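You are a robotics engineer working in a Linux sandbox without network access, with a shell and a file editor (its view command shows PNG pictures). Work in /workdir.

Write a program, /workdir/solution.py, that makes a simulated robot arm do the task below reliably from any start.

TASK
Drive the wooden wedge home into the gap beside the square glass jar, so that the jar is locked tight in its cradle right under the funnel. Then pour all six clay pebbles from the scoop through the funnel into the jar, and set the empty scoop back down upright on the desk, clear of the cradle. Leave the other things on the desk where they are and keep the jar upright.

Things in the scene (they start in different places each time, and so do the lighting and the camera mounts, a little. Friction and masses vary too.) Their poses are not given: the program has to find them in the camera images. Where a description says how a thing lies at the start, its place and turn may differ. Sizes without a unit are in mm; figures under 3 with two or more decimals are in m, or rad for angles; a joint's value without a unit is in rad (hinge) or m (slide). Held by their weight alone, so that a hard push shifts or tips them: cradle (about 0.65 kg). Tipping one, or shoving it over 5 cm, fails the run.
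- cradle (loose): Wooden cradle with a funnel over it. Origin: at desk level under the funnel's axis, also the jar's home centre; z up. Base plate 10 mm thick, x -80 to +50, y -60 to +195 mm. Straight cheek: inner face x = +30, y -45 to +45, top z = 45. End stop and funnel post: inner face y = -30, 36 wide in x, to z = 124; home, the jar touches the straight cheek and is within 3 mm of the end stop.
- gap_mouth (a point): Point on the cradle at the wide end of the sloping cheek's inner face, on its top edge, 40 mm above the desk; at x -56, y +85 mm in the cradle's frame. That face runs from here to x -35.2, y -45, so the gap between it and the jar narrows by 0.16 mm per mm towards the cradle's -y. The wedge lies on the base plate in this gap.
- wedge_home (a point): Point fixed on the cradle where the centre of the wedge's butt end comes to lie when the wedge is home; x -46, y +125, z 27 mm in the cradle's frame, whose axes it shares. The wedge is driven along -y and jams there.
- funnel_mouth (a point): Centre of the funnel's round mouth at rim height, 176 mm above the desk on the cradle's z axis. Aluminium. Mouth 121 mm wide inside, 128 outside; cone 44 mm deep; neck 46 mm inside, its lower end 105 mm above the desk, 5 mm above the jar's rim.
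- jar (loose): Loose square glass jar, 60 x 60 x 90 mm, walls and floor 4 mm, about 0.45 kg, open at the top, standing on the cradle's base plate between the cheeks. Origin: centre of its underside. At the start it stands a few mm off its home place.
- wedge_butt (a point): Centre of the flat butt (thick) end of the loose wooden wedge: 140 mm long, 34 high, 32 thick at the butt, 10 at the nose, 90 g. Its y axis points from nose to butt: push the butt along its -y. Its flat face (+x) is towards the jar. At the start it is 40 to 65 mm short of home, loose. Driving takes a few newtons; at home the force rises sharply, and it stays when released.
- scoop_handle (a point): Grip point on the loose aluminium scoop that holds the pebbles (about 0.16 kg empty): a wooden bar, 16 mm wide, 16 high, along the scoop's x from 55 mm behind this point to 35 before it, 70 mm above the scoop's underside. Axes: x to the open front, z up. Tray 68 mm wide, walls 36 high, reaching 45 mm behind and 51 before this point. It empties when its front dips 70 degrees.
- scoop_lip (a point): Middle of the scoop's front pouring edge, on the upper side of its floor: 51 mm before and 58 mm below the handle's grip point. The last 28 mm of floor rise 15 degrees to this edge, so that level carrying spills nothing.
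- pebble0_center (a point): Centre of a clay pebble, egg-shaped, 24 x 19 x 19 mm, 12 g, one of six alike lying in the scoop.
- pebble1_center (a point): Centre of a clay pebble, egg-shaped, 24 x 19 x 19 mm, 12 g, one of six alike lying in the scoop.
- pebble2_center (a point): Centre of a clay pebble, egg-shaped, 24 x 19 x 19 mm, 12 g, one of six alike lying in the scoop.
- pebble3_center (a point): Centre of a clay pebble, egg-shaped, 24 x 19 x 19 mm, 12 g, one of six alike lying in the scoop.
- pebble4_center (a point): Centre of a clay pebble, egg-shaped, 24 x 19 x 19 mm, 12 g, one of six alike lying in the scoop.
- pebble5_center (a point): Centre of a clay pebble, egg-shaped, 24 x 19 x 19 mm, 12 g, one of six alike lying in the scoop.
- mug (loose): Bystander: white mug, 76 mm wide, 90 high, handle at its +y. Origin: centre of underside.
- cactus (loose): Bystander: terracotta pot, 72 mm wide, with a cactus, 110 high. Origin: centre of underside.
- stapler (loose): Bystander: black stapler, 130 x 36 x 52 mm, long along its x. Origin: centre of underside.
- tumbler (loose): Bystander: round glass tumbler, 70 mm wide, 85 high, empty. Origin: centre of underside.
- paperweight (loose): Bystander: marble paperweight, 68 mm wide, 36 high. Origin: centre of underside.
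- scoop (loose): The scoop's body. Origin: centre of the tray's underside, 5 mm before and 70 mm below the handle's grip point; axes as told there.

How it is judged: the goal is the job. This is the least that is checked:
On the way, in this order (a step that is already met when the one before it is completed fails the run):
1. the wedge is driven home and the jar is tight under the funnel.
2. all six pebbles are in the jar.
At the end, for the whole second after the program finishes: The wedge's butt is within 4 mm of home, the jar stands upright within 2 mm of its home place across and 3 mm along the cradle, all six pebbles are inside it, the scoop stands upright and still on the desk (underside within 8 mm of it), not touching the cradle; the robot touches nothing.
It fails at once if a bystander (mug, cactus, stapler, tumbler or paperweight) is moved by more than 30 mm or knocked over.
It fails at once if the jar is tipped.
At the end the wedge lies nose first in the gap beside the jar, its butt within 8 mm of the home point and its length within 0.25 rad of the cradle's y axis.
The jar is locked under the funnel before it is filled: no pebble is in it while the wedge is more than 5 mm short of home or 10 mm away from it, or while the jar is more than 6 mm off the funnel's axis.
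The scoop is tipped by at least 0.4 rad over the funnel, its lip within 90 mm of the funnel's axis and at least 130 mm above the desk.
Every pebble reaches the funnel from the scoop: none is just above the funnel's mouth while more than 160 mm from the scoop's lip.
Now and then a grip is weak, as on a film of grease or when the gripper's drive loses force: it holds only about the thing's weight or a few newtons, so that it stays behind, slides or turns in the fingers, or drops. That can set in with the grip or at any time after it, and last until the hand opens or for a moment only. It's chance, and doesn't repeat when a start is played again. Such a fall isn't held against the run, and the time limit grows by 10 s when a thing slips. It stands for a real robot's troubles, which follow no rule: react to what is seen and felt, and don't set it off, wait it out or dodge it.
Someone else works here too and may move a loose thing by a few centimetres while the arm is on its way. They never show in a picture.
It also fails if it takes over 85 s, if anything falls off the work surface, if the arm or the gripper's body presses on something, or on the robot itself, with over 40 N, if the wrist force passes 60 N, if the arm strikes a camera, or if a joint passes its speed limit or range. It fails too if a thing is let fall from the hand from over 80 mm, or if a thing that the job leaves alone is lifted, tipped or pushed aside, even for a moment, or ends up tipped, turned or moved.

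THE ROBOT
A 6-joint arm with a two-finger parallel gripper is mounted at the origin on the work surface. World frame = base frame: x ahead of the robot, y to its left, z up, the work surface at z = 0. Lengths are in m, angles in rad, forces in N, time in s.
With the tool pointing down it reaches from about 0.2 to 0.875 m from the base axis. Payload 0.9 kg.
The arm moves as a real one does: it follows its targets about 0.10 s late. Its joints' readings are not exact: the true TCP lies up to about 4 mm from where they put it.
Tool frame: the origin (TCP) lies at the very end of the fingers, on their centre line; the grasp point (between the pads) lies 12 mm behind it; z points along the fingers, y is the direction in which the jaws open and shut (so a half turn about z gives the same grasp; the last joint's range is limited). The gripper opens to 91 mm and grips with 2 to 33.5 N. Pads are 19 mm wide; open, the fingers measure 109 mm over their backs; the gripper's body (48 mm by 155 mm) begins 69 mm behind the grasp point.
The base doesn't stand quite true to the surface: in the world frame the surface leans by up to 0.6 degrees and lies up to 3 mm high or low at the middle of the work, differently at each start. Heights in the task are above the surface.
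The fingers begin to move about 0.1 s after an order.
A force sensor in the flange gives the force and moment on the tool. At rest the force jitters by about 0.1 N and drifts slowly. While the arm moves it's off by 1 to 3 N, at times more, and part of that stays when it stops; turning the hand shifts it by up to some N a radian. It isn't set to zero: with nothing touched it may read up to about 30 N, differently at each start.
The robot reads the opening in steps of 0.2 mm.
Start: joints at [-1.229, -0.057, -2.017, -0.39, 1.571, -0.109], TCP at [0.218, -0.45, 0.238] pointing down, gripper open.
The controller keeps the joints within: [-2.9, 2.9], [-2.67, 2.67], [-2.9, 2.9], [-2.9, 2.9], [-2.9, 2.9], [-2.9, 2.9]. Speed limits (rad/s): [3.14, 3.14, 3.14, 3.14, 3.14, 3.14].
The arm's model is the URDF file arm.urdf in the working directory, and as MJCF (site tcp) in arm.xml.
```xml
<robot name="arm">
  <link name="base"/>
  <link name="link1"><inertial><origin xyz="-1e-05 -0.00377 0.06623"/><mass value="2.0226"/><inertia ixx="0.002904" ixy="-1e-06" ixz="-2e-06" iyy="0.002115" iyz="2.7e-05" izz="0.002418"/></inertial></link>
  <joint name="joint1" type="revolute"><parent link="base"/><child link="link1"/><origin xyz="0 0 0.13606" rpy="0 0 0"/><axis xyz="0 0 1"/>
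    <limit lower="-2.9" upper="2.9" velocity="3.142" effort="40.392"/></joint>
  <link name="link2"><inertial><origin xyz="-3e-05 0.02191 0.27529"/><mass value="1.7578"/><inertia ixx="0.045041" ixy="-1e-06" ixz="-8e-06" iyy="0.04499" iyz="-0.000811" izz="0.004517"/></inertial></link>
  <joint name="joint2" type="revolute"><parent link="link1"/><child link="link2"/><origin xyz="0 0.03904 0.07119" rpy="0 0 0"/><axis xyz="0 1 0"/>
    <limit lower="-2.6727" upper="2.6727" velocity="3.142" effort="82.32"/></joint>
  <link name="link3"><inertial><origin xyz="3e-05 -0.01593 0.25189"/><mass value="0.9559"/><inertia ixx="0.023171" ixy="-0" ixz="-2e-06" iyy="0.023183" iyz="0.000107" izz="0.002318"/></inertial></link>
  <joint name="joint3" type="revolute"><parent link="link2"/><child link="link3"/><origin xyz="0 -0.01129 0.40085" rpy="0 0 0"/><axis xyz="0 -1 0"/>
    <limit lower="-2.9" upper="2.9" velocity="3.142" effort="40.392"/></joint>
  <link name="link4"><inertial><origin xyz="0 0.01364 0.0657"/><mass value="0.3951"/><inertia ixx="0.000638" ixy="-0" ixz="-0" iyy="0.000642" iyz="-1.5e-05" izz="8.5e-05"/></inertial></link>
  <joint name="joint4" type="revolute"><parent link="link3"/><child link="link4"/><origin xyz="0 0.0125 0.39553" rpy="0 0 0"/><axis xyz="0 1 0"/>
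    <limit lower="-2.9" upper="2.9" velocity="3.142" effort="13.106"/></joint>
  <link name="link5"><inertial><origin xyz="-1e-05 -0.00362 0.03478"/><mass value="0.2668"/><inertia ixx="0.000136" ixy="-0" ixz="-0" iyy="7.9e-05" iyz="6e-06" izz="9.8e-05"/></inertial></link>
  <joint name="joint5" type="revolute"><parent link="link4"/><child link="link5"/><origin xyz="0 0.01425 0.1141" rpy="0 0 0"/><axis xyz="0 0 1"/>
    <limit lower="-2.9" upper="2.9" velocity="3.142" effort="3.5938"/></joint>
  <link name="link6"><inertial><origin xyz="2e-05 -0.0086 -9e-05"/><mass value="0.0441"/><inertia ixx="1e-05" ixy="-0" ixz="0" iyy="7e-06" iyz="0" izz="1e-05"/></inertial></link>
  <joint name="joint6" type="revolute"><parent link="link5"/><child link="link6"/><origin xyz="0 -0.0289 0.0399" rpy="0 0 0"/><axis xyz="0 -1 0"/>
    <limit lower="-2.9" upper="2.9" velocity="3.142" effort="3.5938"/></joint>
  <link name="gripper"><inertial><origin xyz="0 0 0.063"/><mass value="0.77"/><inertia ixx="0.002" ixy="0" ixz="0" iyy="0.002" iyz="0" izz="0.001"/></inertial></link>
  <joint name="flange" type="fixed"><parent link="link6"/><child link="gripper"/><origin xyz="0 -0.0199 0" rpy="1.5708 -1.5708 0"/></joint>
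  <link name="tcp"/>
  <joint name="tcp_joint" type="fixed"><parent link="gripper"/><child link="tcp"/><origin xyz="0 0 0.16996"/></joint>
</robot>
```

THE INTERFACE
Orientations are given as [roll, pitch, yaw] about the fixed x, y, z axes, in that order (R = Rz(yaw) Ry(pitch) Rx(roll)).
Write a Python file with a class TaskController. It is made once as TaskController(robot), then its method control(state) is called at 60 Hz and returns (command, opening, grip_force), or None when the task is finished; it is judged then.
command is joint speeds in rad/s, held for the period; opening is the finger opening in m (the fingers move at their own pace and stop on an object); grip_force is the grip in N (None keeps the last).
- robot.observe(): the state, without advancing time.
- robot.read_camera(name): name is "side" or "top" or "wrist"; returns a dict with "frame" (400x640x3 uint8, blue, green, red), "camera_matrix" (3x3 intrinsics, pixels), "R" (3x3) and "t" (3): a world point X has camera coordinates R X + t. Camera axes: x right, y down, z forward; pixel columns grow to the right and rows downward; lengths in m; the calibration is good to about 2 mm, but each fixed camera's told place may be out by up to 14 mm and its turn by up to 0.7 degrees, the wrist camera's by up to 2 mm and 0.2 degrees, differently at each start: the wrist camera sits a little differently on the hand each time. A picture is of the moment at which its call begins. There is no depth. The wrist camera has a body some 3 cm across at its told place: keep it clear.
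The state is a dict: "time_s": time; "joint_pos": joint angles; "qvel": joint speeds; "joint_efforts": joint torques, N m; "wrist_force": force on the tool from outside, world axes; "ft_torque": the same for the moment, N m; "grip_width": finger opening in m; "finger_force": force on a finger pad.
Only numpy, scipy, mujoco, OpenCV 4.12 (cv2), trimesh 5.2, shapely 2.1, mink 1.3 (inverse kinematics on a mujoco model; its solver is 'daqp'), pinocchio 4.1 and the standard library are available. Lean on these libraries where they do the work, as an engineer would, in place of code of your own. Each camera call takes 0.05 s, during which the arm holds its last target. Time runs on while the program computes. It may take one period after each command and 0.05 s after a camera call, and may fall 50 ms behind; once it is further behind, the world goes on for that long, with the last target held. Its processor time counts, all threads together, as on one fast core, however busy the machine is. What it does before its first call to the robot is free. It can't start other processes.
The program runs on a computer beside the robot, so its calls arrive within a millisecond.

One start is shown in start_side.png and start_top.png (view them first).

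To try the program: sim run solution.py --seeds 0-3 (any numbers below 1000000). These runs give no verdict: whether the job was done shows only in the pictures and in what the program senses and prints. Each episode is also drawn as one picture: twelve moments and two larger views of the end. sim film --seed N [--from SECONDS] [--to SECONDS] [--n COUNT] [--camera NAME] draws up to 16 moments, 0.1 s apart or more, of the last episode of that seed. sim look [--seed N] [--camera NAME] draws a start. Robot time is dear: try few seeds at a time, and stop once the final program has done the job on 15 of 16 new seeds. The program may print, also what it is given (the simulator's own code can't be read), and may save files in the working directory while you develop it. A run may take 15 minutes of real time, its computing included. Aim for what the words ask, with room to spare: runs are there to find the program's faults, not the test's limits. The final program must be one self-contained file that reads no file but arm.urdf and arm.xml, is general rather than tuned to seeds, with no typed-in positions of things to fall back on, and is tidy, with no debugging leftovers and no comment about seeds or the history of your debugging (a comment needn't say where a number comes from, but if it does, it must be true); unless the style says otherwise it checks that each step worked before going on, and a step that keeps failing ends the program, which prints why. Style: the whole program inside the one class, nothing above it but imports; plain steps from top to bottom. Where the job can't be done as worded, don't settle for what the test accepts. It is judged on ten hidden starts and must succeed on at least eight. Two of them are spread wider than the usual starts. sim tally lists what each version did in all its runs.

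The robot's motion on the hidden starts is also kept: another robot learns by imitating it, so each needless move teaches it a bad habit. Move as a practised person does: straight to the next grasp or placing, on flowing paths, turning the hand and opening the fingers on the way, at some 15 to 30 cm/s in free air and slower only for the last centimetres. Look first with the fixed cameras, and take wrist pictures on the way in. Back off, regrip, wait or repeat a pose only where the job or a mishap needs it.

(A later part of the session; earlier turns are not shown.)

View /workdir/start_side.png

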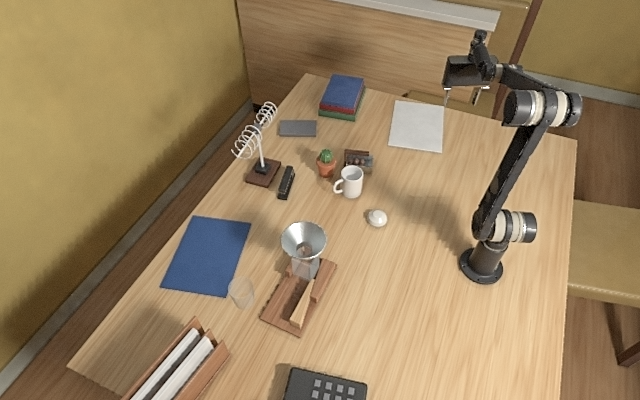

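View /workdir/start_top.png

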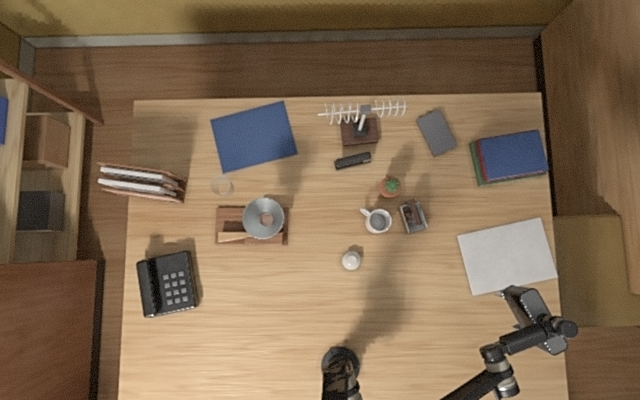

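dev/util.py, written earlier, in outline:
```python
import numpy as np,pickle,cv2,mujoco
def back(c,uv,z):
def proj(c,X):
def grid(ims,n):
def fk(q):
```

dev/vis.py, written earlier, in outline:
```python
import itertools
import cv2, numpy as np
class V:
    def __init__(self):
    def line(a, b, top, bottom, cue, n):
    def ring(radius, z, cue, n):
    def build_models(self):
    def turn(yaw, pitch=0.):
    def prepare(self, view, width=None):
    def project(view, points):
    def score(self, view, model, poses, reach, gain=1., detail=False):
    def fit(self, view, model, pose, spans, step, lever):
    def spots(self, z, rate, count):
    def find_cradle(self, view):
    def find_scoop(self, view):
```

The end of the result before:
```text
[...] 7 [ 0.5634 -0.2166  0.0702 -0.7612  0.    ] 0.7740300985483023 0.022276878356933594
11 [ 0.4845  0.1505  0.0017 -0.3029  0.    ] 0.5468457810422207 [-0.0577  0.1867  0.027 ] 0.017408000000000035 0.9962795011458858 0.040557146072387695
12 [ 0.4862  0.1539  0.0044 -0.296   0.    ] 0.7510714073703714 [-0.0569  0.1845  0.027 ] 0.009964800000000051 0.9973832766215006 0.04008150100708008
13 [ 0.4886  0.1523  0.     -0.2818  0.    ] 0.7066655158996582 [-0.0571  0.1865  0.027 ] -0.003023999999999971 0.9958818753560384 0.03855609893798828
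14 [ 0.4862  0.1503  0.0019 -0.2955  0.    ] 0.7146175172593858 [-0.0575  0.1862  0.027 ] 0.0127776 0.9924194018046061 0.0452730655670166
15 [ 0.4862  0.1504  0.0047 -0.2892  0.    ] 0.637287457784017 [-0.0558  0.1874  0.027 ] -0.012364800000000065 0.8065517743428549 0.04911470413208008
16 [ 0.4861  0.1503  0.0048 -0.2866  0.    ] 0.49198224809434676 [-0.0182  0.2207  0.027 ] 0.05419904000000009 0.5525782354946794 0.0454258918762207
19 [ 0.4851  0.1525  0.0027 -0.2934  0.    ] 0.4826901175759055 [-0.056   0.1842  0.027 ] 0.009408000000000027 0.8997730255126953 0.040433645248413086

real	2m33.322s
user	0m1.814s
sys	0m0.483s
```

```bash
cd /workdir/dev; cat > t4.py <<'E'
from util import *;from vis import *;import time,sys
np.set_printoptions(precision=2,suppress=True,linewidth=160)
v=V();c0=pickle.load(open('../data/start_0.pkl','rb'))['top'];ims=[];R=[]
for i in range(5,85):
    c=v.prepare(dict(c0,frame=cv2.imread(f'../pics/look_{i}.png')))
    b=v.find_scoop(c);desk=np.median(c['cues'][130:330,200:500].reshape(-1,2),axis=0)
    row=[]
    for p,s,k in b[:4]:
        uv=v.project(c,p[:3]+np.outer(np.linspace(-.04,.03,8),v.turn(p[3])[:,0])).round().astype(int)
        d=c['cues'][uv[:,1].clip(0,399),uv[:,0].clip(0,639)].mean(0)-desk;row.append([s,*d])
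    R.append(row)
    if i-1 in (64,51,21,31,14,43,67,44,76,63,61,34):
        im=up(c['frame'][150:270,290:480],2.5)
        for p,s,k in b[:2]:draw(v,c,v.scoop_model,p,im,2.5,(290,150))
        ims.append(im);print(i-1,np.array(row).ravel())
R=np.array(R);print(np.sort(R[:,0,2]),np.sort(R[:,0,1]));o=R[:,1:].reshape(-1,3);o=o[o[:,2]>-.15];print(o[np.argsort(-o[:,0])[:12]])
cv2.imwrite('../m.png',grid(ims,4))
E
python t4.py
```

View /workdir/m.png

```text
14 [ 0.68 -0.48 -0.02  0.59 -1.21 -0.02  0.42 -0.81  0.25  0.38 -0.66  0.24]
21 [ 0.63 -0.52 -0.01  0.41 -0.63  0.17  0.38 -0.1  -0.25  0.35 -1.7  -0.05]
31 [ 0.67 -0.6   0.04  0.62 -1.59 -0.04  0.41 -1.    0.29  0.33 -0.91 -0.23]
34 [ 0.64 -0.43 -0.01  0.49 -0.87 -0.04  0.43 -0.39 -0.18  0.41 -0.27 -0.  ]
43 [ 0.72 -0.6  -0.01  0.6  -1.8   0.16  0.47 -0.98  0.29  0.36 -0.42  0.  ]
44 [ 0.89 -0.69  0.02  0.63 -1.86  0.13  0.33 -0.94 -0.23  0.31 -0.45 -0.96]
51 [ 0.57 -0.39 -0.03  0.43 -0.99 -0.07  0.41 -0.35 -0.18  0.37 -0.41  0.16]
61 [ 0.67 -0.4  -0.08  0.41 -1.06 -0.17  0.41 -0.22 -0.19  0.4  -0.69  0.25]
63 [ 0.61 -0.57 -0.01  0.41 -0.74 -0.04  0.4  -0.16 -0.07  0.32 -0.71  0.21]
64 [ 0.56 -1.57  0.12  0.53 -0.55  0.01  0.44 -0.96 -0.27  0.41 -0.85  0.29]
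67 [ 0.71 -0.58 -0.02  0.6  -1.03  0.47  0.53 -0.88 -0.21  0.38 -0.84 -0.33]
76 [ 0.85 -0.62 -0.02  0.61 -1.65  0.11  0.46 -1.1   0.43  0.38 -0.96 -0.02]
[-0.1  -0.08 -0.07 -0.07 -0.07 -0.06 -0.06 -0.06 -0.06 -0.05 -0.05 -0.05 -0.04 -0.04 -0.04 -0.04 -0.04 -0.04 -0.03 -0.03 -0.03 -0.03 -0.03 -0.03 -0.03 -0.03
 -0.03 -0.03 -0.03 -0.03 -0.02 -0.02 -0.02 -0.02 -0.02 -0.02 -0.02 -0.02 -0.01 -0.01 -0.01 -0.01 -0.01 -0.01 -0.01 -0.01 -0.01 -0.01 -0.   -0.   -0.   -0.
 -0.   -0.    0.    0.    0.    0.01  0.01  0.01  0.02  0.02  0.03  0.03  0.03  0.03  0.03  0.04  0.05  0.06  0.06  0.06  0.07  0.07  0.07  0.08  0.08  0.08
  0.08  0.12] [-1.57 -0.89 -0.8  -0.79 -0.76 -0.74 -0.73 -0.72 -0.72 -0.71 -0.71 -0.7  -0.69 -0.69 -0.68 -0.67 -0.66 -0.66 -0.65 -0.65 -0.63 -0.63 -0.62 -0.62 -0.61 -0.61
 -0.61 -0.6  -0.6  -0.6  -0.59 -0.59 -0.59 -0.59 -0.59 -0.58 -0.58 -0.58 -0.57 -0.56 -0.56 -0.56 -0.56 -0.55 -0.55 -0.54 -0.54 -0.54 -0.53 -0.53 -0.53 -0.52
 -0.52 -0.52 -0.52 -0.51 -0.51 -0.51 -0.51 -0.49 -0.49 -0.49 -0.48 -0.48 -0.47 -0.47 -0.46 -0.46 -0.45 -0.45 -0.44 -0.43 -0.42 -0.41 -0.41 -0.41 -0.4  -0.39
 -0.39 -0.37]
[[ 0.63 -1.86  0.13]
 [ 0.62 -1.59 -0.04]
 [ 0.61 -1.65  0.11]
 [ 0.61 -1.35 -0.08]
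 [ 0.6  -1.03  0.47]
 [ 0.6  -1.8   0.16]
 [ 0.59 -1.22 -0.03]
 [ 0.59 -1.3  -0.05]
 [ 0.59 -1.21 -0.02]
 [ 0.58 -1.33 -0.02]
 [ 0.56 -1.77 -0.09]
 [ 0.56 -0.74  0.3 ]]
```

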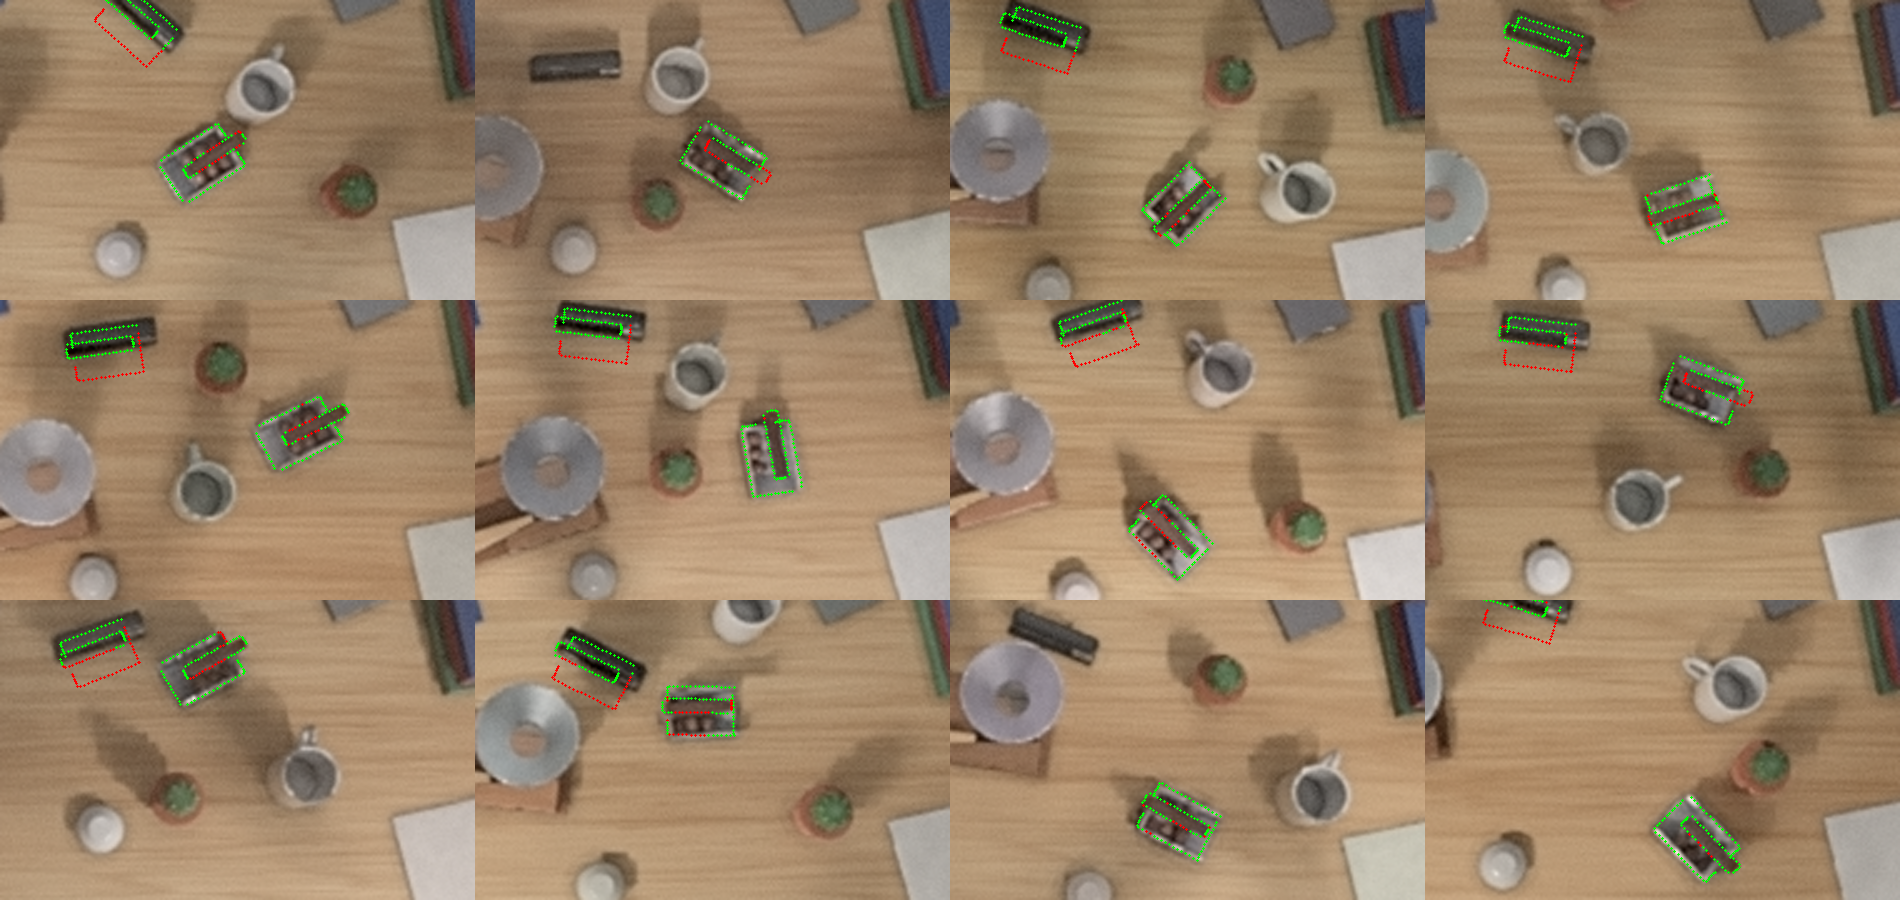

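```bash
cd /workdir; cat > solution.py <<'E'
import itertools

import cv2
import mink
import mujoco
import numpy as np
from scipy.spatial.transform import Rotation


class TaskController:
    """Drives the wedge home, pours the pebbles through the funnel and puts the scoop back.

    A pose is (x, y, z, yaw, pitch). The hand's frame has its origin at the TCP, x towards the
    wrist camera and z up the fingers, so that at pitch 0 the hand points straight down.
    The steps are generators: each `yield` lets one control period pass.
    """

    DT = 1 / 60
    TRIES = 3
    SPEED = 0.28                                # in free air
    WEDGE_HOME = np.array([-.046, .125, .027])  # in the cradle's frame
    RIM = .176                                  # height of the funnel's mouth
    GRIP_HEIGHT = .070                          # of the scoop's grip point, its origin here
    LIP = np.array([.051, 0, -.058])            # in the scoop's frame
    GRIP_DEPTH = .016                           # of the handle's axis behind the fingertips
    PUSH_PITCH = .17                            # so that the fingertips meet the butt first
    FINGER_EDGE = .009                          # from the TCP to the edge that pushes
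    POUR_TILT = 1.3

    def __init__(self, robot):
        cv2.setNumThreads(1)
        model = mujoco.MjModel.from_xml_path('arm.xml')
        self.arm = mink.Configuration(model)
        self.sensed_arm = mink.Configuration(model)
        self.task = mink.FrameTask('tcp', 'site', position_cost=1, orientation_cost=.3)
        self.limits = [mink.ConfigurationLimit(model, min_distance_from_limits=.02),
                       mink.VelocityLimit(model, {f'joint{i}': 2.5 for i in range(1, 7)})]
        self.build_outlines()

        self.robot = robot
        self.state = robot.observe()
        self.arm.update(self.state['joint_pos'])
        tcp, axes = self.hand()
        self.goal = np.r_[tcp, np.arctan2(axes[1, 0], axes[0, 0]), 0]
        self.strokes = []           # overlapping moves that add up to the way to the goal
        self.steered = np.zeros(3)  # the point of the hand's frame that follows that way
        self.clock = 0.
        self.opening, self.grip = .06, 15.
        self.steps = self.job()

    def control(self, state):
        self.state = state
        try:
            next(self.steps)
        except StopIteration:
            return None
        except RuntimeError as reason:
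            print(f'Stopped: {reason}.')
            return None
        self.clock += self.DT
        return self.joint_speeds(), self.opening, self.grip

    # ---------------------------------------------------------------- the job

    def job(self):
        top = self.look('top')
        self.cradle = self.find_cradle(top)
        self.scoop = self.find_scoop(top)
        yield from self.drive_wedge()
        yield from self.grasp_scoop()
        yield from self.carry_to_funnel()
        yield from self.pour()
        yield from self.put_scoop_back()

    def drive_wedge(self):
        self.wedge = self.on(self.cradle, self.WEDGE_HOME + [-.008, .052, 0])
        yield from self.until(self.move(self.behind_wedge(-.02, .225), ramp=.55))
        for _ in range(self.TRIES):
            # Come down behind the butt, correcting the aim from the wrist camera.
            yield from self.sight_wedge(.06)
            arrival = self.move(self.behind_wedge(.014, .024), .22, ramp=.55)
            yield from self.until(arrival - .3)
            yield from self.sight_wedge(.045)
            self.opening = 0.
            self.move(self.behind_wedge(.014, .024))
            yield from self.until(arrival + .55)

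            # Push until the force rises at home.
            home = self.on(self.cradle, self.WEDGE_HOME + [0, self.FINGER_EDGE, -.003])
            home[3:] = self.goal[3:]
            back = self.turn(self.cradle[3])[:, 1]
            yield from self.pause(.1)
            idle = self.state['wrist_force'].copy()
            yield from self.until(self.move(home + np.r_[back * .007, 0, 0], .05, ramp=.2))
            end = self.move(home - np.r_[back * .007, 0, 0], .012, ramp=.2)
            while self.clock < end + .2 and (self.state['wrist_force'] - idle) @ back < 12:
                yield
            self.halt()

            # Rise, and see on the way whether it is home.
            yield from self.until(self.move(self.goal + np.r_[back * .025, 0, 0], ramp=.2))
            self.opening = .06
            arrival = self.move(self.at_height(self.goal, .225))
            yield from self.until(arrival)
            self.wedge = self.on(self.cradle, self.WEDGE_HOME)
            yield from self.sight_wedge(.045)
            return

    def behind_wedge(self, gap, height):
        pose = self.on(self.wedge, [0, self.FINGER_EDGE + gap, 0])
        return np.r_[pose[:2], self.cradle[2] + height, self.cradle[3] + np.pi / 2, self.PUSH_PITCH]

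    def sight_wedge(self, span):
        view = self.look('wrist')
        cradle, match = self.fit(view, self.cradle_outline, self.cradle, [span, span, 0, .2, 0], .008, .15)
        yield
        cradle, match = self.fit(view, self.cradle_outline, cradle, [.003, .003, .003, .02, 0], .003, .15)
        yield
        wedge, wedge_match = self.fit(view, self.wedge_outline, self.on(cradle, [-.052, .16, .027]),
                                      [.02, .045, 0, .15, 0], .004, .08)
        print('wedge', self.state['time_s'], self.hand()[0][2], cradle, match, (wedge - cradle)[:3] @ self.turn(cradle[3]), wedge[3] - cradle[3], wedge_match)
        self.cradle, self.wedge = cradle, wedge

    def grasp_scoop(self):
        self.opening = .055
        arrival = self.move(self.over_scoop(.21), ramp=.55)
        yield from self.until(arrival)
        yield from self.sight_scoop(.06, True)
        arrival = self.move(self.over_scoop(), .17, ramp=.55)
        for before in (.3, -.1):
            yield from self.until(arrival - before)
            yield from self.sight_scoop(.045, False)
            self.move(self.over_scoop())
        yield from self.until(arrival + .5)
        self.opening, self.grip = 0., 30.
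        yield from self.pause(.6)
        self.held = np.r_[0, 0, self.GRIP_DEPTH, np.pi * (np.cos(self.scoop[3] - self.goal[3]) < 0), 0]
        self.sight_held()
        self.rest = self.goal.copy()

    def over_scoop(self, height=None):
        bearing = np.arctan2(self.scoop[1], self.scoop[0])
        yaw = bearing + (self.scoop[3] - bearing + .45) % np.pi - .45
        return np.r_[self.scoop[:2], height or self.scoop[2] - self.GRIP_DEPTH, yaw, 0]

    def sight_scoop(self, span, either_way):
        view = self.look('wrist')
        scoop, match = self.fit(view, self.scoop_outline, self.scoop, [span, span, 0, .5, 0], .006, .04)
        yield
        if either_way:
            other = self.fit(view, self.scoop_outline, scoop + [0, 0, 0, np.pi, 0], [.025, .015, 0, .2, 0], .004, .04)
            print('flip', match, other[1])
            scoop, match = max((scoop, match), other, key=lambda found: found[1])
            yield
        scoop, match = self.fit(view, self.scoop_outline, scoop, [.003, .003, .003, .05, 0], .003, .04)
        print('scoop', self.state['time_s'], self.hand()[0][2], scoop, match)
        self.scoop = scoop

    def sight_held(self):
        view = self.look('wrist', in_hand=True)
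        held, match = self.fit(view, self.scoop_outline, self.held, [.012, .001, .012, 0, .3], .003, .06)
        print('held', self.state['time_s'], held, match)
        return held

    def over_funnel(self, ahead, height, tilt):
        """The pose that holds the lip `ahead` of the funnel's axis with the scoop dipping by `tilt`."""
        yaw = np.arctan2(self.cradle[1], self.cradle[0]) + np.pi / 2
        facing = np.sign(np.cos(self.held[3]))
        lip = self.cradle[:3] + self.turn(yaw) @ [facing * ahead, .008, self.RIM + height]
        return np.r_[lip, yaw, facing * (tilt - self.held[4])]

    def carry_to_funnel(self):
        self.steer(self.on(self.held, self.LIP)[:3])
        self.rest = self.goal.copy()
        yield from self.until(self.move(self.at_height(self.goal, .205), .22, ramp=.5))
        self.sight_held()
        arrival = self.move(self.over_funnel(-.015, .032, 0), .25, ramp=.55)
        for before in (.6, .3, 0):
            yield from self.until(arrival - before)
            self.look('wrist')
        yield from self.until(arrival + .3)

    def pour(self):
        yield from self.until(self.move(self.over_funnel(-.015, .015, .3), turning=.6))
        end = self.move(self.over_funnel(-.012, .008, self.POUR_TILT), turning=.35)
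        while self.clock < end + .4:
            yield from self.pause(.4)
            self.sight_held()
        yield from self.until(self.move(self.over_funnel(-.015, .032, 0), turning=1.))

    def put_scoop_back(self):
        arrival = self.move(self.at_height(self.rest, .205), ramp=.55)
        while self.clock < arrival:
            yield from self.until(min(arrival, self.clock + .3))
            self.look('wrist')
        yield from self.until(self.move(self.rest + [0, 0, .01, 0, 0], .22, ramp=.5) + .2)
        yield from self.until(self.move(self.rest, .03, ramp=.25) + .35)
        self.opening = .05
        yield from self.pause(.35)
        self.steer(np.zeros(3))
        yield from self.until(self.move(self.at_height(self.goal, .15)) + .5)
        for name in ('wrist', 'top', 'side'):
            self.look(name)

    # ---------------------------------------------------------------- motion

    @staticmethod
    def turn(yaw, pitch=0.):
        """Rotation matrix of a yaw and a pitch, or a stack of them."""
        cy, sy, cp, sp = np.broadcast_arrays(np.cos(yaw), np.sin(yaw), np.cos(pitch), np.sin(pitch))
        rows = [cy * cp, -sy, cy * sp, sy * cp, cy, sy * sp, -sp, 0 * sp, cp]
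        return np.stack(rows, -1).reshape(*np.shape(yaw), 3, 3)

    def on(self, pose, point):
        """`pose`, shifted to a point given in its own frame."""
        return np.r_[pose[:3] + self.turn(*pose[3:]) @ point, pose[3:]]

    @staticmethod
    def at_height(pose, z):
        return np.r_[pose[:2], z, pose[3:]]

    def hand(self):
        """Origin and axes of the hand's frame, from the joint readings."""
        self.sensed_arm.update(self.state['joint_pos'])
        tcp = self.sensed_arm.get_transform_frame_to_world('tcp', 'site')
        return tcp.translation(), tcp.rotation().as_matrix() * [1, -1, -1]

    def move(self, goal, speed=SPEED, ramp=.35, turning=1.2):
        """Start a stroke to `goal`. Returns when it begins to slow: one started then blends in."""
        way = goal - self.goal
        time = max(np.linalg.norm(way[:3]) / speed, np.abs(way[3:]).max() / turning, ramp / 2)
        self.strokes.append((way, self.clock, time, ramp))
        self.goal = goal
        return self.clock + time

    def target(self):
        def run(t, ramp):
            return max(t, 0) / 2 - ramp / 2 / np.pi * np.sin(np.pi * max(t, 0) / ramp) if t < ramp else t - ramp / 2

        pose = self.goal.copy()
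        self.strokes = [s for s in self.strokes if self.clock < sum(s[1:])]
        for way, start, time, ramp in self.strokes:
            done = (run(self.clock - start, ramp) - run(self.clock - start - time, ramp)) / time
            pose -= way * (1 - done)
        return pose

    def halt(self):
        self.goal, self.strokes = self.target(), []

    def steer(self, point):
        """From now on, poses are those of this point of the hand's frame."""
        self.halt()
        self.goal, self.steered = self.on(self.goal, point - self.steered), point

    def until(self, time):
        while self.clock < time:
            yield

    def pause(self, seconds):
        yield from self.until(self.clock + seconds)

    def joint_speeds(self):
        pose = self.on(self.target(), -self.steered)
        axes = mink.SO3.from_matrix(self.turn(*pose[3:]) * [1, -1, -1])
        self.task.set_target(mink.SE3.from_rotation_and_translation(axes, pose[:3]))
        speeds = mink.solve_ik(self.arm, [self.task], self.DT, 'daqp', damping=1e-5, limits=self.limits)
        self.arm.integrate_inplace(speeds, self.DT)
        return speeds

    # ---------------------------------------------------------------- vision

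    def build_outlines(self):
        """Outlines are rows of edge points: x, y, top z, bottom z, outward normal, expected contrast.

        The contrast weighs how much brighter and how much redder the inside is than the outside.
        """
        def edge(a, b, top, bottom, contrast, count):  # in mm, the thing lying to the left
            along = np.subtract(b, a) / np.hypot(*np.subtract(b, a))
            return [[x / 1e3, y / 1e3, top / 1e3, bottom / 1e3, along[1], -along[0], *contrast]
                    for x, y in np.linspace(a, b, 2 * count + 1)[1::2]]

        metal, plate, bar, pale = (0, -5), (-.3, 7), (-.7, 4), (1.5, -4)
        self.rim_outline = np.array([[.064 * np.cos(a), .064 * np.sin(a), self.RIM, self.RIM, np.cos(a), np.sin(a), *metal]
                                     for a in np.linspace(0, 2 * np.pi, 40, endpoint=False)])
        self.cradle_outline = np.vstack([
            self.rim_outline,
            edge((50, -20), (50, 195), 10, 0, plate, 20), edge((50, 195), (-80, 195), 10, 0, plate, 24),
            edge((-80, 195), (-80, -60), 10, 0, plate, 24), edge((-80, -60), (-30, -60), 10, 0, plate, 4)])
        self.wedge_outline = np.vstack([
            edge((16, -100), (16, 0), 17, 17, pale, 16), edge((16, 0), (-16, 0), 17, 17, pale, 16),
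            edge((-16, 0), (-.3, -100), 17, 17, pale, 16)])
        self.scoop_walls = [np.array(edge((-45, -34), (51, -34), -34, -34, metal, 16)),
                            np.array(edge((51, 34), (-45, 34), -34, -34, metal, 16))]
        self.scoop_outline = np.vstack([
            *self.scoop_walls, edge((51, -30), (51, 30), -58, -58, metal, 12),
            edge((-45, 34), (-45, 12), -34, -34, metal, 6), edge((-45, -12), (-45, -34), -34, -34, metal, 6),
            edge((-55, -8), (35, -8), 8, -6, bar, 18), edge((35, 8), (-55, 8), 8, -6, bar, 18),
            edge((35, -7), (35, 7), 8, -6, bar, 8), edge((-55, 7), (-55, -7), 8, -6, (-2, 0), 4)])

    def look(self, camera, in_hand=False):
        """A picture as log brightness and redness (which shadows hardly change), with its projection."""
        self.state = self.robot.observe()
        shot = self.robot.read_camera(camera)
        log = cv2.LUT(shot['frame'], np.log(np.arange(256, dtype=np.float32) + 10))
        view = {'cues': cv2.transform(log, np.array([[.3, .4, .3], [-.7, -.6, 1.3]])),
                'P': shot['camera_matrix'] @ np.c_[shot['R'], shot['t']], 'eye': -shot['R'].T @ shot['t'],
                'focal': shot['camera_matrix'][0, 0], 'hidden': np.zeros(log.shape[:2], np.uint8), 'blurred': {}}
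        if camera == 'wrist':
            tcp, axes = self.hand()
            for side in (-1, 1):
                finger = [(x, side * (self.state['grip_width'] / 2 + y), z) for x in (-.011, .011)
                          for y, z in ((-.002, 0), (.008, 0), (-.002, .07), (.015, .07))]
                carriage = [(x, side * (self.state['grip_width'] / 2 + y), .066) for x in (-.02, .018) for y in (0, .04)]
                for part in (finger, carriage):
                    pixels = self.project(view, tcp + part @ axes.T).astype(np.int32)
                    cv2.fillConvexPoly(view['hidden'], cv2.convexHull(pixels), 1)
            view['hidden'][int(self.project(view, tcp + axes @ [.026, 0, .081])[1]):] = 1
            if in_hand:
                view['P'] = view['P'] @ np.r_[np.c_[axes, tcp], [[0, 0, 0, 1]]]
                view['eye'] = (view['eye'] - tcp) @ axes
        return view

    @staticmethod
    def project(view, points):
        p = points @ view['P'][:, :3].T + view['P'][:, 3]
        return p[..., :2] / p[..., 2:]

    def match(self, view, outline, poses, reach, gain=1.):
        """How well, from -1 to 1, the outline fits at each pose, probed `reach` to either side."""
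        middle = poses[len(poses) // 2]
        pixel = np.linalg.norm(view['eye'] - middle[:3]) / view['focal']
        reach = max(reach, pixel)
        blur = min(round(.6 * reach / pixel), 4)
        if blur not in view['blurred']:
            view['blurred'][blur] = cv2.GaussianBlur(view['cues'], (0, 0), blur)
            view['blurred'][blur][view['hidden'] > 0] = np.nan
        # A side that faces the camera is outlined by its bottom edge, any other by its top edge.
        eye = (view['eye'] - middle[:3]) @ self.turn(*middle[3:])
        z = np.where(((eye[:2] - outline[:, :2]) * outline[:, 4:6]).sum(1) > 0, outline[:, 3], outline[:, 2])
        probes = np.vstack([np.c_[outline[:, :2] + side * outline[:, 4:6], z, np.ones_like(z)]
                            for side in (-reach, reach)])
        P = view['P'][:, :3] @ np.concatenate([self.turn(poses[:, 3], poses[:, 4]), poses[:, :3, None]], 2)
        P[:, :, 3] += view['P'][:, 3]
        u, v, w = P.transpose(1, 0, 2).astype(np.float32) @ probes.T.astype(np.float32)
        seen = cv2.remap(view['blurred'][blur], u / w, v / w, cv2.INTER_LINEAR, borderValue=(np.nan, np.nan))
        step = (seen[:, :len(z)] - seen[:, len(z):]) * (gain * outline[:, 6:]).astype(np.float32)
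        agreement = np.tanh(step[..., 0] + step[..., 1])
        return np.nansum(agreement, 1) / np.maximum(np.isfinite(agreement).sum(1), .6 * len(z))

    def fit(self, view, outline, pose, spans, step, lever):
        """The best pose within `spans` of `pose`, and its match: a grid of `step`, then ever finer ones.

        Turns are stepped so as to move a point `lever` away by as much.
        """
        unit = np.diag([1, 1, 1, 1 / lever, 1 / lever])
        counts = (spans / unit.diagonal() / step).astype(int)
        unit[:3, :3] = self.turn(pose[3]).T
        grid = (np.indices(2 * counts + 1).reshape(5, -1).T - counts) @ unit
        around = np.array(list(itertools.product(*[(-1, 0, 1) if span else (0,) for span in spans]))) @ unit
        pixel = np.linalg.norm(view['eye'] - pose[:3]) / view['focal']
        poses = pose + grid * step
        pose = poses[self.match(view, outline, poses, .7 * step).argmax()]
        while step > .25 * pixel:
            step *= .6
            for _ in range(2):
                poses = pose + around * step
                pose = poses[self.match(view, outline, poses, step, .6).argmax()]
        return pose, self.match(view, outline, pose[None], 1.5 * pixel, 2)[0]

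    @staticmethod
    def best_spots(rate, z, count):
        """The poses within the arm's reach, at height z, where `rate` peaks highest."""
        x, y = np.mgrid[0:.85:.01, -.8:.8:.01]
        poses = np.stack([x, y, 0 * x + z, 0 * x, 0 * x], -1)
        rating = rate(poses.reshape(-1, 5)).reshape(x.shape)
        peaks = (rating == cv2.dilate(rating, np.ones((7, 7)))) & (np.hypot(x, y) > .22) & (np.hypot(x, y) < .82)
        return poses[peaks][np.argsort(-rating[peaks])[:count]]

    def find_cradle(self, view):
        spots = self.best_spots(lambda poses: self.match(view, self.rim_outline[::2], poses, .01), 0, 5)
        found = [self.fit(view, self.cradle_outline, spot, [.009, .009, 0, np.pi, 0], .008, .15) for spot in spots]
        cradle, match = max(found, key=lambda f: f[1])
        print('top cradle', cradle, match)
        if match < .35:
            raise RuntimeError('the cradle is not to be seen')
        return cradle

    def find_scoop(self, view):
        # The tray, bar and pebbles make a patch in which the redness changes a lot.
        red = view['cues'][..., 1]
        detail = np.abs(cv2.GaussianBlur(red, (0, 0), 1) - cv2.GaussianBlur(red, (0, 0), 2.5))
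        busy = cv2.GaussianBlur(np.minimum(detail, .06), (0, 0), 8)

        def rate(poses):
            pixels = self.project(view, poses[:, :3] - [0, 0, .04]).astype(np.float32)
            return cv2.remap(busy, pixels[None], None, cv2.INTER_LINEAR)

        def merit(found):  # both walls must show
            return found[1] + .5 * min(self.match(view, wall, found[0][None], .004, 2)[0] for wall in self.scoop_walls)

        found = [self.fit(view, self.scoop_outline, spot, [.025, .025, 0, np.pi, 0], .007, .04)
                 for spot in self.best_spots(rate, self.GRIP_HEIGHT, 14)]
        found = [self.fit(view, self.scoop_outline, pose + [0, 0, 0, flip, 0], [.019, .013, 0, .16, 0], .003, .04)
                 for pose, _ in sorted(found, key=merit)[-3:] for flip in (0, np.pi)]
        scoop, match = max(found, key=merit)
        print('top scoop', scoop, np.sort([merit(f) for f in found]))
        if match < .4:
            raise RuntimeError('the scoop is not to be seen')
        return scoop
E
cat > dev/wrap.py <<'E'


import pickle as _pk, os as _os, time as _tm
np.set_printoptions(precision=4, suppress=True, linewidth=200)
_Base = TaskController
class _R:
    def __init__(s, r): s.r = r; s.pics = []
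    def observe(s): return s.r.observe()
    def read_camera(s, n):
        st = s.r.observe(); c = s.r.read_camera(n); s.pics.append(dict(c, state=st, name=n)); return c
class TaskController(_Base):
    def __init__(s, robot):
        s._log = []; super().__init__(_R(robot))
    def control(s, st):
        out = super().control(st)
        s._log.append(dict(st, p=s.target(), qc=s.arm.q.copy(), op=s.opening))
        if out is None or st['time_s'] > 84.9:
            i = len([f for f in _os.listdir('data') if f.startswith('run')])
            _pk.dump((s._log, s.robot.pics), open(f'data/run{i}.pkl', 'wb')); print('saved run', i)
        return out
E
cat > dev/go.sh <<'E'
cd /workdir; cat solution.py dev/wrap.py > dev/logged.py; sim run dev/logged.py --seeds $1
E
cat > dev/off.py <<'E'
import sys;sys.path.insert(0,'/workdir')
import os;os.chdir('/workdir')
from util import *
import solution,time
np.set_printoptions(precision=4,suppress=True,linewidth=200)
S0=pickle.load(open('data/start_0.pkl','rb'))
class Fake:
    c=dict(S0['top'],state=S0['state'])
    def observe(s):return s.c['state']
    def read_camera(s,n):return s.c
fake=Fake();T=solution.TaskController(fake)
def view(c,**k):
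    fake.c=c;return T.look(c.get('name','top'),**k)
def load(i):return pickle.load(open(f'data/run{i}.pkl','rb'))
def draw(v,outline,pose,im,f=1,o=(0,0)):
    for x,y in T.project(v,pose[:3]+outline[:,:3]@T.turn(*pose[3:]).T):
        if abs(x)<1e4 and abs(y)<1e4:cv2.circle(im,(int((x+.5-o[0])*f),int((y+.5-o[1])*f)),1,(0,255,0),-1)
def label(im,s):
    im=im.copy();cv2.putText(im,s,(4,16),0,.55,(0,255,255),2);return im
E
cat > dev/t5.py <<'E'
from off import *
import io,contextlib
ims=[]
for i in range(5,85):
    f=cv2.imread(f'pics/look_{i}.png');v=view(dict(S0['top'],frame=f,state=S0['state']))
    b=io.StringIO();t=time.time()
    with contextlib.redirect_stdout(b): c=T.find_cradle(v);s=T.find_scoop(v)
    x,y=T.project(v,s[:3]).astype(int);im=up(f[y-28:y+28,x-28:x+28],3);draw(v,T.scoop_outline[::2],s,im,3,(x-28,y-28));ims.append(label(im,str(i-1)))
    if i-1 in (14,21,31,43,44,51,61,63,64,67,76):print(i-1,b.getvalue().replace('\n',' '),round(time.time()-t,2))
cv2.imwrite('m.png',grid(ims,10))
E
cd dev; python t5.py
```

View /workdir/m.png

```text
14 top cradle [0.5126 0.2084 0.     0.1367 0.    ] 0.7993770326886859 top scoop [ 0.5274 -0.141   0.07    2.1287  0.    ] [0.4663 0.5068 0.5251 0.6501 0.7923 0.9969]  0.12
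21 top cradle [ 0.5062  0.1143  0.     -0.283   0.    ] 0.6739800316946847 top scoop [ 0.5317 -0.1999  0.07    4.1152  0.    ] [0.4658 0.5121 0.612  0.6425 0.9759 1.08  ]  0.12
31 top cradle [ 0.5273  0.071   0.     -0.0757  0.    ] 0.6807381766183036 top scoop [ 0.4704 -0.1813  0.07    2.3231  0.    ] [0.3109 0.3517 0.547  0.5902 1.0334 1.0415]  0.13
43 top cradle [0.5    0.0763 0.     0.128  0.    ] 0.7156874792916434 top scoop [ 0.5672 -0.2772  0.07    2.0184  0.    ] [0.5429 0.5612 0.5841 0.6023 0.6325 1.0841]  0.12
44 top cradle [0.5061 0.0322 0.     0.2615 0.    ] 0.8015980039324079 top scoop [ 0.5347 -0.2669  0.07   -3.0229  0.    ] [0.4893 0.4962 0.5897 0.6071 1.0844 1.2723]  0.14
51 top cradle [0.5363 0.063  0.     0.2043 0.    ] 0.7348963873726981 top scoop [ 0.4226 -0.1614  0.07    0.8188  0.    ] [0.4917 0.5357 0.6021 0.6495 0.7439 0.7995]  0.13
61 top cradle [0.4677 0.1839 0.     0.0957 0.    ] 0.7776373454502651 top scoop [ 0.6283 -0.2424  0.07   -1.9744  0.    ] [0.3107 0.4593 0.6143 0.6713 1.1018 1.1274]  0.12
63 top cradle [ 0.4857  0.2171  0.     -0.0109  0.    ] 0.6705442156110492 top scoop [ 0.6606 -0.147   0.07    2.0758  0.    ] [0.3556 0.416  0.4553 0.635  0.6696 0.9461]  0.13
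64 top cradle [ 0.5446  0.0657  0.     -0.1618  0.    ] 0.7224509375435966 top scoop [ 0.5962 -0.1754  0.07    1.6625  0.    ] [0.5051 0.5059 0.5249 0.5776 0.7248 0.8474]  0.13
67 top cradle [ 0.5978  0.0548  0.     -0.1704  0.    ] 0.7782961981637138 top scoop [ 0.4474 -0.1702  0.07   -2.1     0.    ] [0.3683 0.4649 0.6444 0.7216 0.9451 0.9677]  0.14
76 top cradle [0.6096 0.1732 0.     0.0719 0.    ] 0.8479476656232562 top scoop [ 0.4197 -0.2316  0.07    0.7479  0.    ] [0.4257 0.4523 0.5791 0.5847 0.965  1.1975]  0.13
```

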